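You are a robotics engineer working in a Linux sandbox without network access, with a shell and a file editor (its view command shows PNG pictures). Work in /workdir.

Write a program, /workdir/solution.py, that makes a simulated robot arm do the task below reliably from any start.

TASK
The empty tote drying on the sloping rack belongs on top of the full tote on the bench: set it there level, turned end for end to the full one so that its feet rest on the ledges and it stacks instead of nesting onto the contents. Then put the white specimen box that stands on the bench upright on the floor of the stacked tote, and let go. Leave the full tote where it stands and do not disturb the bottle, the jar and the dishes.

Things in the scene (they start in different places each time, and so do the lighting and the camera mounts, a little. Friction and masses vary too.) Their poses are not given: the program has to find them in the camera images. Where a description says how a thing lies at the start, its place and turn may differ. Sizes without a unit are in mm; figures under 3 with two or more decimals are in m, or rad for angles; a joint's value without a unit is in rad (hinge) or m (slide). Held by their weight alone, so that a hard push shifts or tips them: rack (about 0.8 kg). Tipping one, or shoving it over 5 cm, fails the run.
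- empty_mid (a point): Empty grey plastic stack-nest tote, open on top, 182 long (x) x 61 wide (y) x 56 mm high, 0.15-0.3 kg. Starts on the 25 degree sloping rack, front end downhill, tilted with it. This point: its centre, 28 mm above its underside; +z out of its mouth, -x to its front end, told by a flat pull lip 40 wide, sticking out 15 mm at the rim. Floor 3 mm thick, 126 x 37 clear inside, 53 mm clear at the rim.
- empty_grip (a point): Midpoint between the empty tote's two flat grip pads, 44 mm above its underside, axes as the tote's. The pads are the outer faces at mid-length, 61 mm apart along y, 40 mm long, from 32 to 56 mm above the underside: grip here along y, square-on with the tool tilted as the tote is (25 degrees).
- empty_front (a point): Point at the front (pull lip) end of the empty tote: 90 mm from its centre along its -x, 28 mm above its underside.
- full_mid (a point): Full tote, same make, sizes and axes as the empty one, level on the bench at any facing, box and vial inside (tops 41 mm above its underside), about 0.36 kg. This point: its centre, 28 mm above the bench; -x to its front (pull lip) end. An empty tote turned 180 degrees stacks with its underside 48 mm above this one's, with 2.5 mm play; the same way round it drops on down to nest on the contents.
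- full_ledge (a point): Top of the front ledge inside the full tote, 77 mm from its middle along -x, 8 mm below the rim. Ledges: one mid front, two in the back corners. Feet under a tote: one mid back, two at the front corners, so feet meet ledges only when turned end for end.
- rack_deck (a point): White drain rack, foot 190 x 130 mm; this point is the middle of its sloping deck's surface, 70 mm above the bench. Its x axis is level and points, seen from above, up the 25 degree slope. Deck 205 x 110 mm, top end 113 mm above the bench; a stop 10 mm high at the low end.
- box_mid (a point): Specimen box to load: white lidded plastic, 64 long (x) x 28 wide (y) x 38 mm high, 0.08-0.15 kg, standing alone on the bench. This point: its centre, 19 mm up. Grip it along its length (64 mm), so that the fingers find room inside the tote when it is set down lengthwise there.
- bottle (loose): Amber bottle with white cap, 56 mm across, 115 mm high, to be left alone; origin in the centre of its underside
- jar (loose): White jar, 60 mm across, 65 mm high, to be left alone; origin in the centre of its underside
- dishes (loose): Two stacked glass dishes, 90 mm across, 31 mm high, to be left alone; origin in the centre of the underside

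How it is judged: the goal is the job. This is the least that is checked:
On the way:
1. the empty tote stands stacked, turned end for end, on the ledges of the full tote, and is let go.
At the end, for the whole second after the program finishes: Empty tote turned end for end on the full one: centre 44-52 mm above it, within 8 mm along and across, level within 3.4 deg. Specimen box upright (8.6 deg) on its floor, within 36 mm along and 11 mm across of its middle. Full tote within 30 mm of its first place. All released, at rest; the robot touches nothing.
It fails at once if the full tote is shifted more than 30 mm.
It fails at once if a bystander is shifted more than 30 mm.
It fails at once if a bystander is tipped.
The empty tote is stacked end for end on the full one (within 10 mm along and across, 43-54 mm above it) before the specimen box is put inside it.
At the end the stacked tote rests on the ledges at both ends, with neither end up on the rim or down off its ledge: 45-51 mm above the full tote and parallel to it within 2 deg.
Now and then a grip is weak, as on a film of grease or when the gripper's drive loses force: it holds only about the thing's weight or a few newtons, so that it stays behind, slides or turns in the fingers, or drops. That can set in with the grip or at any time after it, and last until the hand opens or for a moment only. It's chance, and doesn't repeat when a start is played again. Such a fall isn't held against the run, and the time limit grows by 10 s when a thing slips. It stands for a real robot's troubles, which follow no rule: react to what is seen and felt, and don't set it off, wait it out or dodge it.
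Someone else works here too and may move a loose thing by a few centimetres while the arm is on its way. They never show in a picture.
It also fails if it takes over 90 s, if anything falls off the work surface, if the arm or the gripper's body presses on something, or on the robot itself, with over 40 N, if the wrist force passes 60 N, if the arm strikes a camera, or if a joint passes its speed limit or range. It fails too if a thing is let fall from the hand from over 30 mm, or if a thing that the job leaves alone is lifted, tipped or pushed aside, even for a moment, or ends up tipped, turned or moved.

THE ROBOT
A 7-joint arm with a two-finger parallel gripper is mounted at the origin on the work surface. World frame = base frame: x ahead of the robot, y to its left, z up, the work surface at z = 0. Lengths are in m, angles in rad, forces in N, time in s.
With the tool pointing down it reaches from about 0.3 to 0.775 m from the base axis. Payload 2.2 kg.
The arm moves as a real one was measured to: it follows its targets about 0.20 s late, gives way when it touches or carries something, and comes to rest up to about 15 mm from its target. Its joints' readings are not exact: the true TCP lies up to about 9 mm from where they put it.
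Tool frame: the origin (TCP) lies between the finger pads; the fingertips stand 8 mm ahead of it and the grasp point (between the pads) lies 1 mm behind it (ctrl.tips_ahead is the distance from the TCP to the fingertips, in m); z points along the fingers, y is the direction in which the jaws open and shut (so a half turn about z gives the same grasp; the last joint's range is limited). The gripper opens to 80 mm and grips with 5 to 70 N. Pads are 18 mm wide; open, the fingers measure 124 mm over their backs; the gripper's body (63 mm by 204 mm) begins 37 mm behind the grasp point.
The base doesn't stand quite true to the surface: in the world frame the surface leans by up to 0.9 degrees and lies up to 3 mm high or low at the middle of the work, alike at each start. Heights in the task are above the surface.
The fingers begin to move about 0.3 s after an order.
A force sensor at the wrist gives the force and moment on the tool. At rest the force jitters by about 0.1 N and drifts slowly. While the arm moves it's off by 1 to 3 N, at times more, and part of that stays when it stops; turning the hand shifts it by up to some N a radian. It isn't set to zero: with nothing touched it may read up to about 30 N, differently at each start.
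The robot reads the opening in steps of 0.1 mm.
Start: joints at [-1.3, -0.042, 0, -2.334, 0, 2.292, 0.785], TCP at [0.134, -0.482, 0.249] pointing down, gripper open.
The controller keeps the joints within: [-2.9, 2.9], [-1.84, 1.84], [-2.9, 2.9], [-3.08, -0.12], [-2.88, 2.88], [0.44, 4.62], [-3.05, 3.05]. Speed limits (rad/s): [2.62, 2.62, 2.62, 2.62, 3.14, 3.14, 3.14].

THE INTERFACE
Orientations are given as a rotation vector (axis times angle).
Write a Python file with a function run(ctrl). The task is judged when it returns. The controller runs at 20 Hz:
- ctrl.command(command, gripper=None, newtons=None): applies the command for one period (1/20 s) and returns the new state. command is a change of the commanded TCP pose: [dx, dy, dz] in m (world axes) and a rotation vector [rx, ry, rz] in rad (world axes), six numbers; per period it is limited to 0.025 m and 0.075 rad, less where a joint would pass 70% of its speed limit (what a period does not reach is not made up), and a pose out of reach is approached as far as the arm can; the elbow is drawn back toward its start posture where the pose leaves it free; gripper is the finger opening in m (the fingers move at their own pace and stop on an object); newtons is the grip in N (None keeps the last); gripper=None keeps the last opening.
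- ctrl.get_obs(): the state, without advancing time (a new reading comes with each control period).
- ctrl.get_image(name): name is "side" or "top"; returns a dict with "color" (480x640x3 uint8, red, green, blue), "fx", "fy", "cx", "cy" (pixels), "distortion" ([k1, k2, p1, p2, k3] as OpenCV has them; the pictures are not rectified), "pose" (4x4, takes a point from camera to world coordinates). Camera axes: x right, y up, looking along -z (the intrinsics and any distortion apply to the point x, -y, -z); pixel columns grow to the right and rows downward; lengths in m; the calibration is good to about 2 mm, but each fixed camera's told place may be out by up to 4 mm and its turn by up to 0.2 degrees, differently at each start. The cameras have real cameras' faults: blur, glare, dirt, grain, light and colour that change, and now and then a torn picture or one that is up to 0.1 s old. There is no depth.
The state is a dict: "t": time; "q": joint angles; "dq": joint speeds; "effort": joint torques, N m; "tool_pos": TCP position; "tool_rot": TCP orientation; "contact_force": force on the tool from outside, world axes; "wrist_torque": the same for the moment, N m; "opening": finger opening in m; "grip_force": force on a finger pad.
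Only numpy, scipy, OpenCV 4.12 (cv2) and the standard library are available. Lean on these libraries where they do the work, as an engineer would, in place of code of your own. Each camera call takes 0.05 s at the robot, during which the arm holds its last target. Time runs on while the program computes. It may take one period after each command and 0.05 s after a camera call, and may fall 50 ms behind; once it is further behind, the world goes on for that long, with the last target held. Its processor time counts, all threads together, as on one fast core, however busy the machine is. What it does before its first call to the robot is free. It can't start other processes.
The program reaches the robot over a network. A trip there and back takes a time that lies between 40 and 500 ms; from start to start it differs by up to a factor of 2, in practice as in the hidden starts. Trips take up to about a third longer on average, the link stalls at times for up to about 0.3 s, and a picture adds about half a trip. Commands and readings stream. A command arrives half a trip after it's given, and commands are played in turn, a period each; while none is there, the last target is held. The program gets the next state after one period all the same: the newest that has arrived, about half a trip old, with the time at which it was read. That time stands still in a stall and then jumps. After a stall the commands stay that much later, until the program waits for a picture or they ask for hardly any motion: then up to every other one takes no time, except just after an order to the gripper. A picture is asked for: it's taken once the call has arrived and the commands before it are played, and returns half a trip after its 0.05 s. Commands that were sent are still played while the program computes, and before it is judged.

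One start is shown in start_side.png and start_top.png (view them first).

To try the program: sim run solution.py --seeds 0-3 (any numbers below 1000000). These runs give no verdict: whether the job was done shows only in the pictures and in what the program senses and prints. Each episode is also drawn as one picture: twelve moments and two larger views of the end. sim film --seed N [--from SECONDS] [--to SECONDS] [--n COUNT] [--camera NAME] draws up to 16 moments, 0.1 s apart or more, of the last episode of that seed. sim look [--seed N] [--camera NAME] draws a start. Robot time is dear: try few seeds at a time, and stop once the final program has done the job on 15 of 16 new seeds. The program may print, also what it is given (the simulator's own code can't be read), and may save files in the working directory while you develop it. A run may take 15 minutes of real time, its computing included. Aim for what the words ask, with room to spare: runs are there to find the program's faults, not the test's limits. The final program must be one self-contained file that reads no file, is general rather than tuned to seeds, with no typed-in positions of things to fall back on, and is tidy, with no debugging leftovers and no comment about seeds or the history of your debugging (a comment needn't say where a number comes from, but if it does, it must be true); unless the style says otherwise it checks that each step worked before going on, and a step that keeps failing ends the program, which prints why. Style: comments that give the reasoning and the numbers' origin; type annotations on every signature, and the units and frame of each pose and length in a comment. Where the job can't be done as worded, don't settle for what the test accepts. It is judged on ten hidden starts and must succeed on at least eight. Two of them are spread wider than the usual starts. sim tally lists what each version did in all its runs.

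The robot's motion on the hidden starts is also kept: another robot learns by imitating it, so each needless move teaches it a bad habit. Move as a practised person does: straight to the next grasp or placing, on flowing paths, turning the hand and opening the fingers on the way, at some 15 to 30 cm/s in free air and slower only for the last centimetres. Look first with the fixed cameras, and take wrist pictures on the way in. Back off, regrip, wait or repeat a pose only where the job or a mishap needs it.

View /workdir/start_side.png

View /workdir/start_top.png

```bash
cd /workdir; ls -la; sim --help; nproc; python3 -V; python3 -c "import matplotlib"
```

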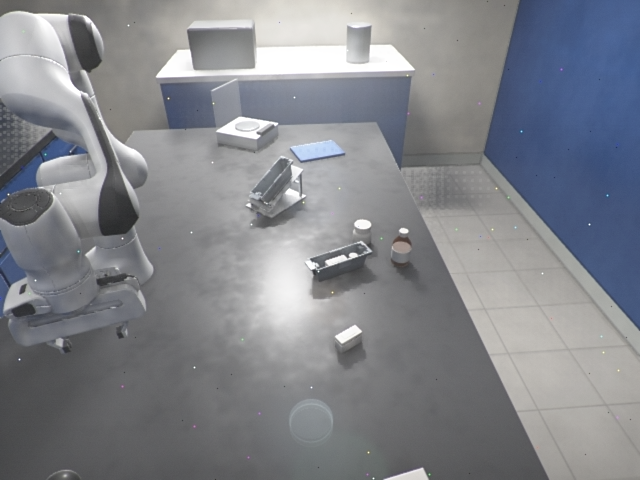

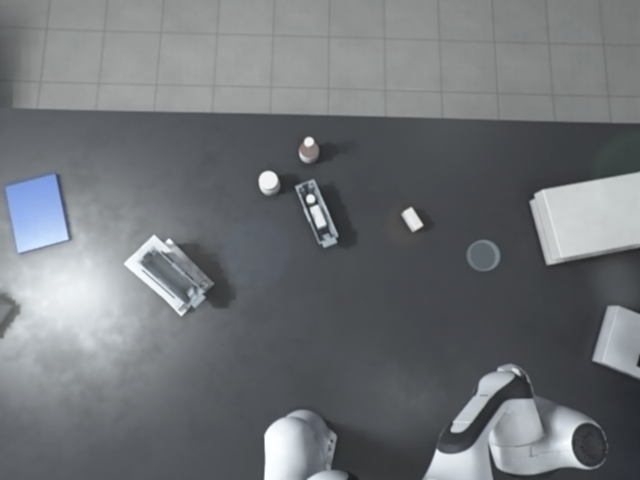

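```text
total 644
drwxr-xr-x  3 agent agent   4096 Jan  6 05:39 .
drwxr-xr-x 23 root  root    4096 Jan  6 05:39 ..
drwxr-xr-x  2 agent agent   4096 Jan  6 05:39 pics
-rw-r--r--  1 agent agent 340517 Jan  1  1970 start_side.png
-rw-r--r--  1 agent agent 302767 Jan  1  1970 start_top.png
usage: sim [-h] {run,look,film,tally} ...

positional arguments:
  {run,look,film,tally}

options:
  -h, --help            show this help message and exit
4
Python 3.13.15
Traceback (most recent call last):
  File "<string>", line 1, in <module>
    import matplotlib
ModuleNotFoundError: No module named 'matplotlib'
```

```bash
cd /workdir; sim run --help; sim look --help; sim film --help; sim tally; ls pics; python3 -c "import scipy,numpy;print(scipy.__version__,numpy.__version__)"; pip list 2>/dev/null; which gcc
```

```bash
cd /workdir; python3 -c "
import cv2,numpy as np
t=cv2.imread('start_top.png');s=cv2.imread('start_side.png')
f=lambda a:cv2.resize(a,None,fx=6,fy=6,interpolation=cv2.INTER_CUBIC)
cv2.imwrite('z.png',np.vstack([np.hstack([f(t[225:325,115:225]),f(t[160:260,260:370])]),np.hstack([f(s[140:240,220:330]),f(s[205:305,290:400])])]))"
```

View /workdir/z.png

```text
usage: sim run [-h] [--seeds SEEDS] [--film] program

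positional arguments:
  program

options:
  -h, --help     show this help message and exit
  --seeds SEEDS
  --film
usage: sim look [-h] [--seed SEED] [--camera CAMERA]

options:
  -h, --help       show this help message and exit
  --seed SEED
  --camera CAMERA
usage: sim film [-h] [--seed SEED] [--from START] [--to STOP] [--n N]
                [--camera CAMERA]

options:
  -h, --help       show this help message and exit
  --seed SEED
  --from START
  --to STOP
  --n N
  --camera CAMERA
no runs yet
1.16.1 2.3.5
which: no gcc in (/usr/local/sbin:/usr/local/bin:/usr/sbin:/usr/bin:/sbin:/bin)
```

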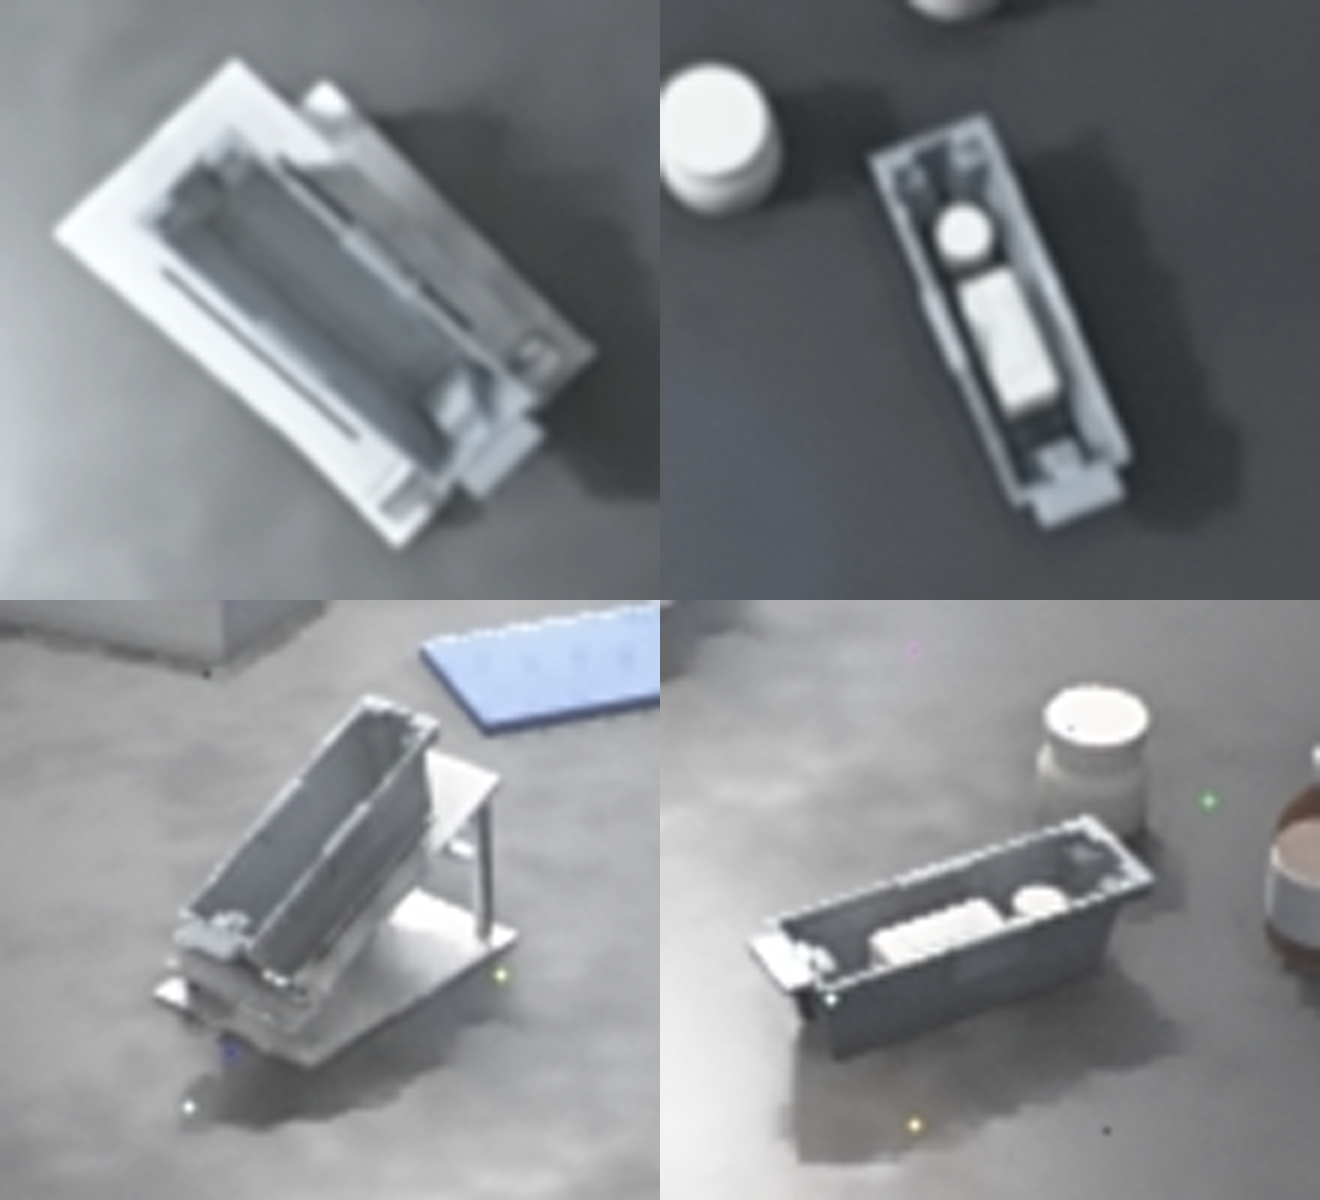

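```bash
cd /workdir; mkdir -p data; cat > cap.py <<'E'
import pickle,time,os,numpy as np
def run(ctrl):
    o=ctrl.get_obs(); d={'obs':o,'im':[]}
    for k in range(2):
        for n in('top','side'):
            d['im'].append((n,ctrl.get_image(n))); print(n,ctrl.get_obs()['t'])
    print(o, ctrl.tips_ahead,[a for a in dir(ctrl) if a[0]!='_'])
    for n,i in d['im'][:2]: print({k:v for k,v in i.items() if k!='color'})
    pickle.dump(d,open('/workdir/data/c%d.pkl'%time.time_ns(),'wb'))
E
time sim run cap.py --seeds 0-1; ls data pics
```

```text
seed 0: ran (2.33 s)
  peaks (forces smoothed over 0.04 s; joint_speed as a share of its limit): {'wrist_N': 0.1, 'joint_speed': 0.0}
  printed:
    top 0.1833
    side 0.4333
    top 0.7083
    side 0.95
    {'t': 0.0, 'q': array([-1.30010217e+00, -4.22855414e-02,  3.29291684e-04, -2.33388395e+00,
           -3.06611983e-08,  2.29229096e+00,  7.85403913e-01]), 'dq': array([-3.04451994e-03, -6.20240970e-04, -2.78266533e-03, -3.04557358e-04,
            1.57710671e-03,  4.59610074e-03,  1.37058394e-05]), 'effort': array([ 2.89140501e-02, -2.64381558e+01,  9.37470540e-04,  2.07167550e+01,
            4.72926269e-01,  2.24588087e+00,  9.90202013e-03]), 'tool_pos': array([ 0.13389865, -0.48189688,  0.24961117]), 'tool_rot': array([ 2.50083752e+00, -1.90071376e+00,  8.52721731e-04]), 'contact_force': array([  5.13304406,   9.81301   , -16.43342939]), 'wrist_torque': array([ 0.31846415, -0.01321919,  0.09001241]), 'grip_force': 0.0, 'opening': 0.08046} 0.008 ['MotionError', 'command', 'get_image', 'get_obs', 'tips_ahead']
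    {'fx': 438.34666666666664, 'fy': 438.34666666666664, 'cx': 319.5, 'cy': 239.5, 'distortion': array([-0.05,  0.06,  0.  ,  0.  ,  0.  ]), 'pose': array([[-0.00588096,  0.98323867, -0.18222825,  0.34799951],
           [-0.99996717, -0.00679812, -0.00440881, -0.04855707],
           [-0.00557372,  0.18219634,  0.98324637,  1.27456182],
           [ 0.        ,  0.        ,  0.        ,  1.        ]])}
    {'fx': 432.33, 'fy': 431.8, 'cx': 318.2, 'cy': 241.64, 'distortion': array([-5.351e-02,  6.217e-02,  3.000e-05,  8.800e-04, -2.040e-02]), 'pose': array([[ 0.99896361,  0.02459943, -0.03829578,  0.52410031],
           [-0.04538923,  0.60112734, -0.79786324, -1.0167549 ],
           [ 0.00339366,  0.79877456,  0.60162088,  0.82482873],
           [ 0.        ,  0.        ,  0.        ,  1.        ]])}
seed 1: ran (2.38 s)
  peaks (forces smoothed over 0.04 s; joint_speed as a share of its limit): {'wrist_N': 0.1, 'joint_speed': 0.0}
  printed:
    top 0.1917
    side 0.4583
    top 0.7417
    side 1.0083
    {'t': 0.0, 'q': array([-1.30009973e+00, -4.22833024e-02,  3.25884410e-04, -2.33388639e+00,
            6.59515873e-07,  2.29229742e+00,  7.85399083e-01]), 'dq': array([-0.00260084,  0.00050654,  0.00300596,  0.00232021,  0.00195796,
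            0.00229307,  0.00088295]), 'effort': array([ 3.03350151e-02, -2.64275824e+01,  6.02045528e-03,  2.07293413e+01,
            4.82344856e-01,  2.24994177e+00,  9.73647023e-03]), 'tool_pos': array([ 0.13389831, -0.48189718,  0.24960957]), 'tool_rot': array([ 2.50084032e+00, -1.90070916e+00,  8.55589878e-04]), 'contact_force': array([ 1.4467598 , -9.39260366, -4.23859581]), 'wrist_torque': array([ 0.0212253 , -0.01507168,  0.02696958]), 'grip_force': 0.0, 'opening': 0.08046} 0.008 ['MotionError', 'command', 'get_image', 'get_obs', 'tips_ahead']
    {'fx': 438.34666666666664, 'fy': 438.34666666666664, 'cx': 319.5, 'cy': 239.5, 'distortion': array([-0.05,  0.06,  0.  ,  0.  ,  0.  ]), 'pose': array([[-0.02024869,  0.981818  , -0.18874161,  0.33219195],
           [-0.99974885, -0.02169708, -0.00561071, -0.03922797],
           [-0.00960383,  0.1885806 ,  0.98201076,  1.29800717],
           [ 0.        ,  0.        ,  0.        ,  1.        ]])}
    {'fx': 432.33, 'fy': 431.8, 'cx': 318.2, 'cy': 241.64, 'distortion': array([-5.351e-02,  6.217e-02,  3.000e-05,  8.800e-04, -2.040e-02]), 'pose': array([[ 0.99746444,  0.06142819, -0.03593435,  0.52332738],
           [-0.06596724,  0.60861173, -0.79072124, -1.00199043],
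           [-0.02670251,  0.79108681,  0.61112081,  0.84019383],
           [ 0.        ,  0.        ,  0.        ,  1.        ]])}
2 run
data:
c1799213976558569308.pkl
c1799213976585311777.pkl

pics:

real	0m5.481s
user	0m0.025s
sys	0m0.005s
```

```bash
cd /workdir; rm data/*; for s in $(seq 0 23); do sim run cap.py --seeds $s >/dev/null; mv data/c*.pkl data/s$s.pkl; done; python3 -c "
import pickle,cv2,numpy as np
for k,n in enumerate(['top','side']):
  for h in range(2):
    I=[pickle.load(open(f'data/s{s}.pkl','rb'))['im'][k][1]['color'][:,:,::-1] for s in range(h*12,h*12+12)]
    cv2.imwrite(f'{n}{h}.png',np.vstack([np.hstack(I[i*3:i*3+3]) for i in range(4)]))
"
```

View /workdir/top0.png

View /workdir/side0.png

View /workdir/top1.png

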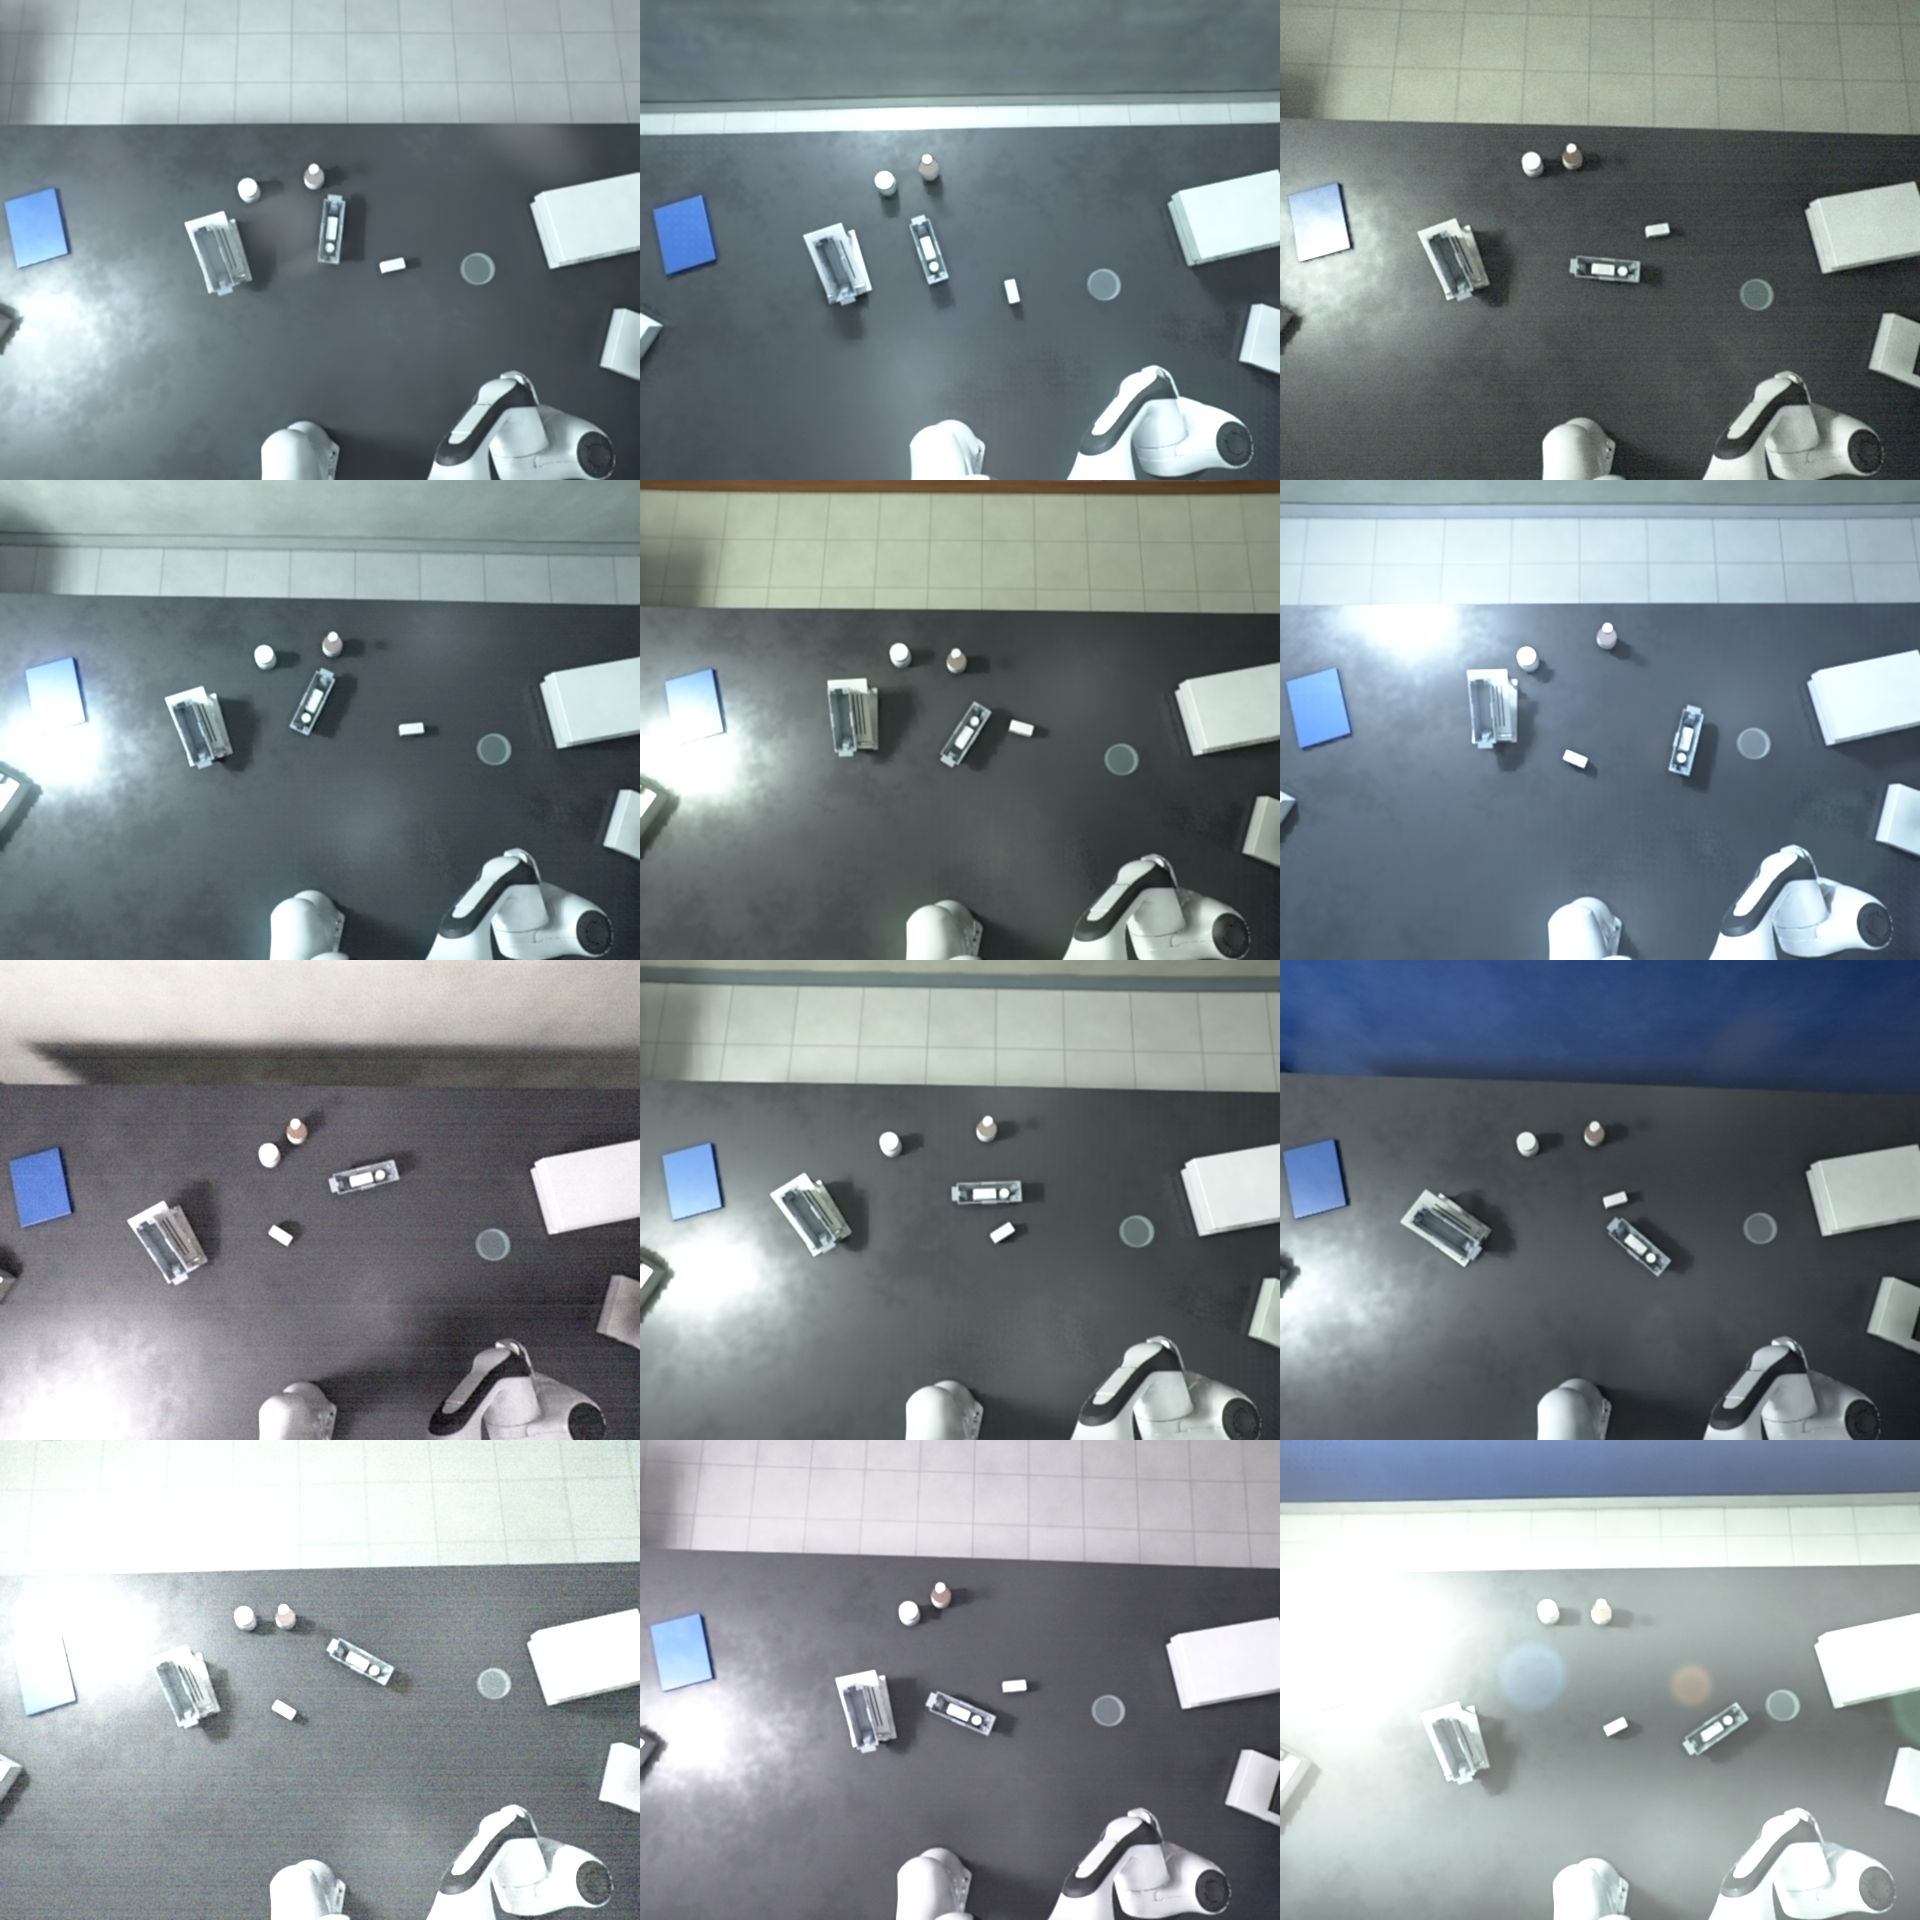

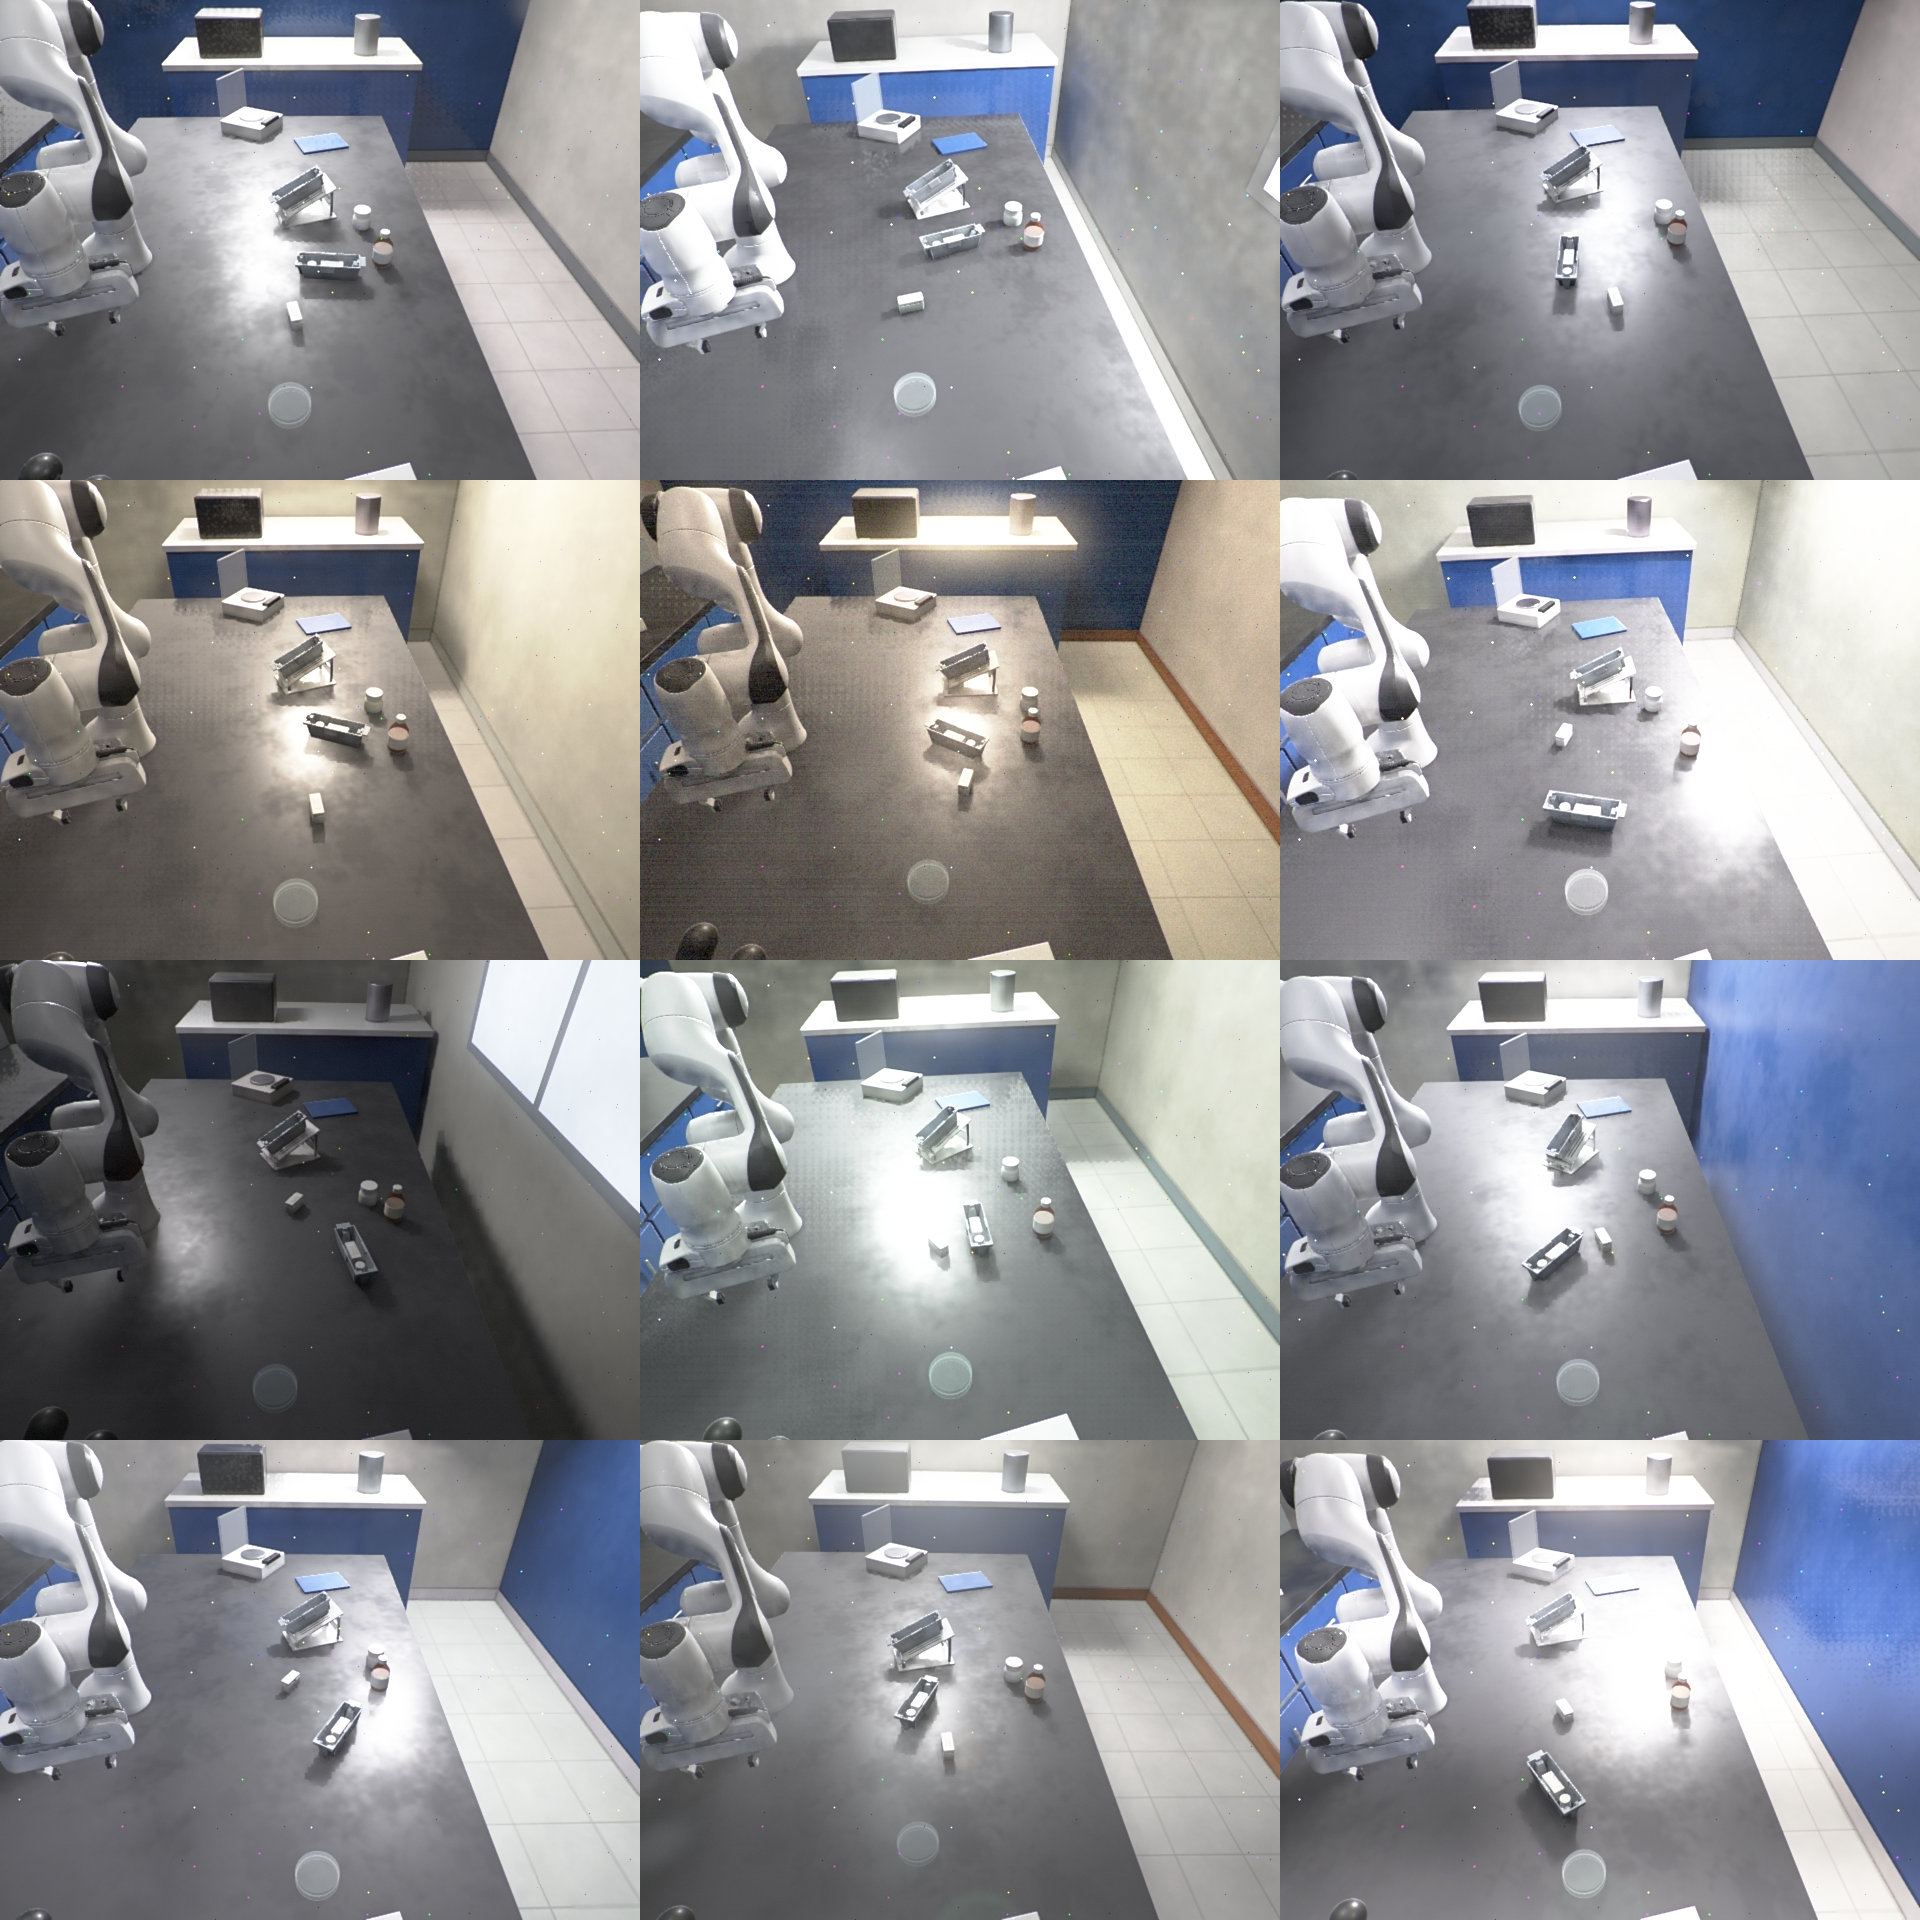

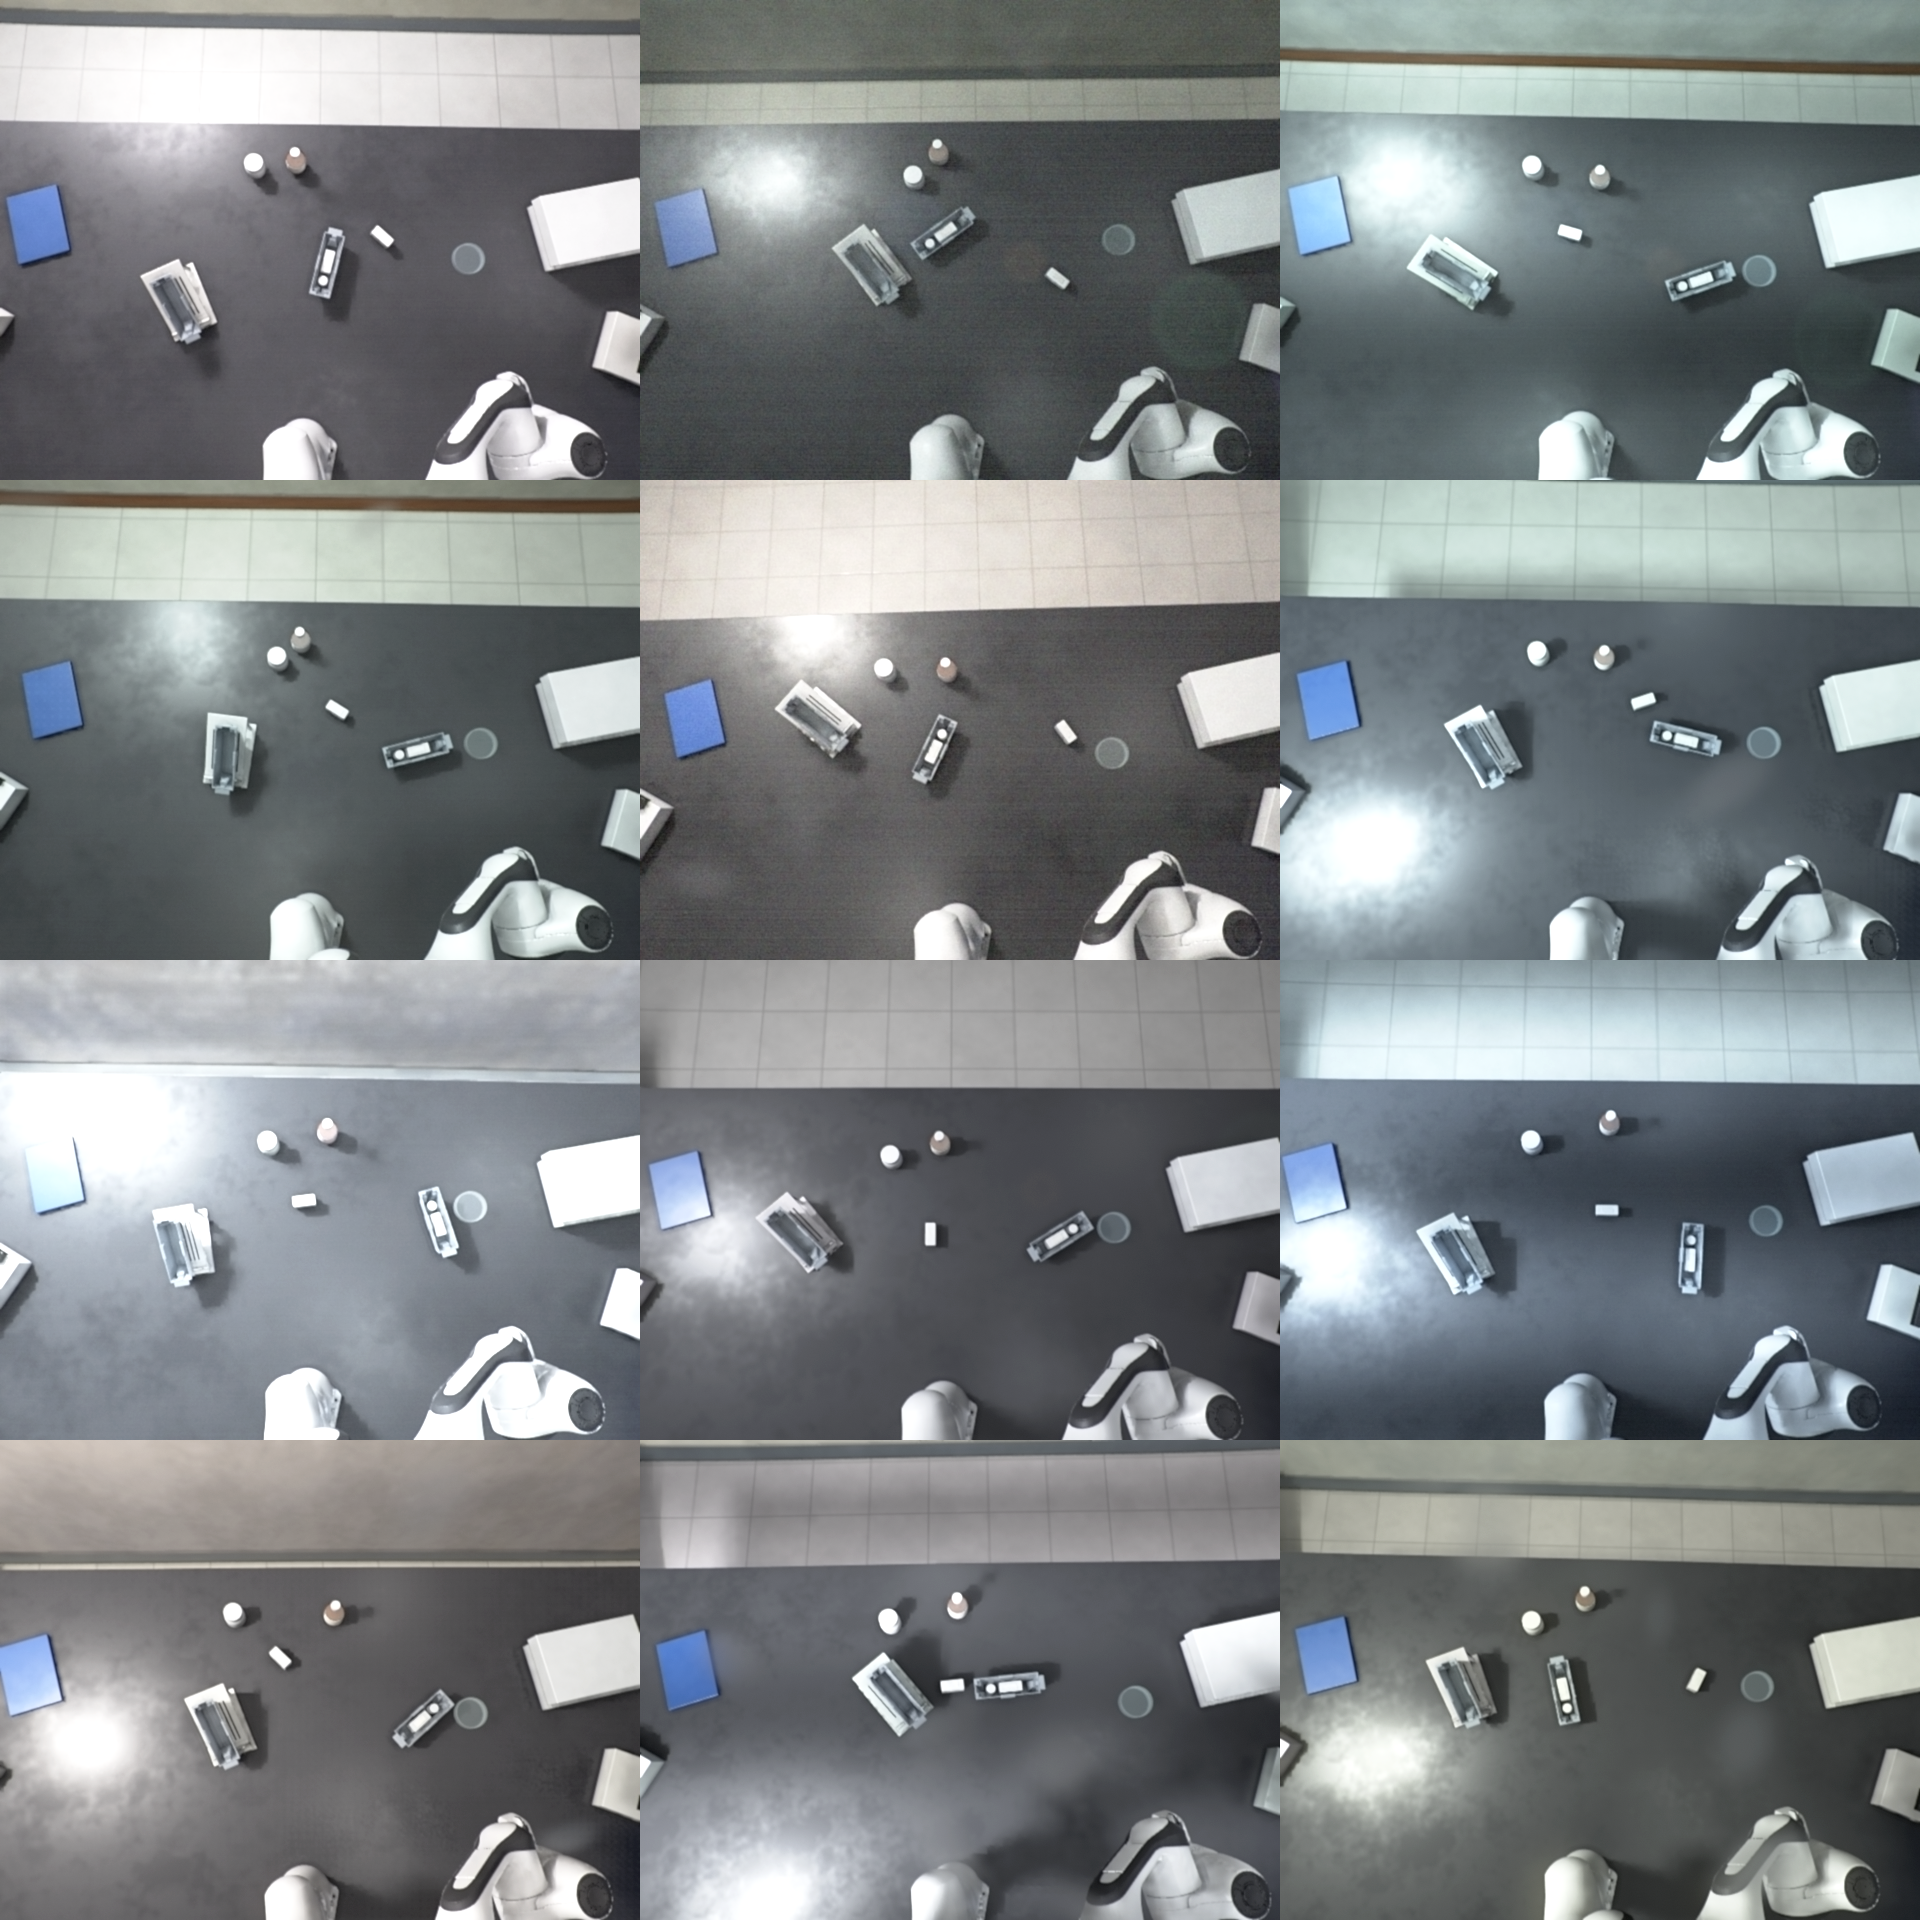

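```bash
cd /workdir; sim look --seed 22; sim look --seed 22 --camera side; ls -la pics; python3 -c "
import cv2,numpy as np,pickle
P={0:((332,230),(330,266)),2:((325,269),(288,260)),5:((407,260),(305,328)),7:((347,233),(337,265)),8:((358,287),(272,293)),10:((322,273),(277,262))}
f=lambda a,c:cv2.resize(a[c[1]-36:c[1]+36,c[0]-45:c[0]+45,::-1],None,fx=7,fy=7,interpolation=cv2.INTER_CUBIC)
T=[]
for s,(a,b) in P.items():
  d=pickle.load(open(f'data/s{s}.pkl','rb'))['im']
  T.append(np.vstack([f(d[0][1]['color'],a),f(d[1][1]['color'],b)]))
cv2.imwrite('z.png',np.vstack([np.hstack(T[:3]),np.hstack(T[3:])]))"
```

View /workdir/z.png

```text
picture: /workdir/pics/look_1.png
picture: /workdir/pics/look_2.png
total 688
drwxr-xr-x 2 agent agent   4096 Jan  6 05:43 .
drwxr-xr-x 4 agent agent   4096 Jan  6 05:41 ..
-rw-r--r-- 1 agent agent 344193 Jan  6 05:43 look_1.png
-rw-r--r-- 1 agent agent 344193 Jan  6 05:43 look_2.png
```

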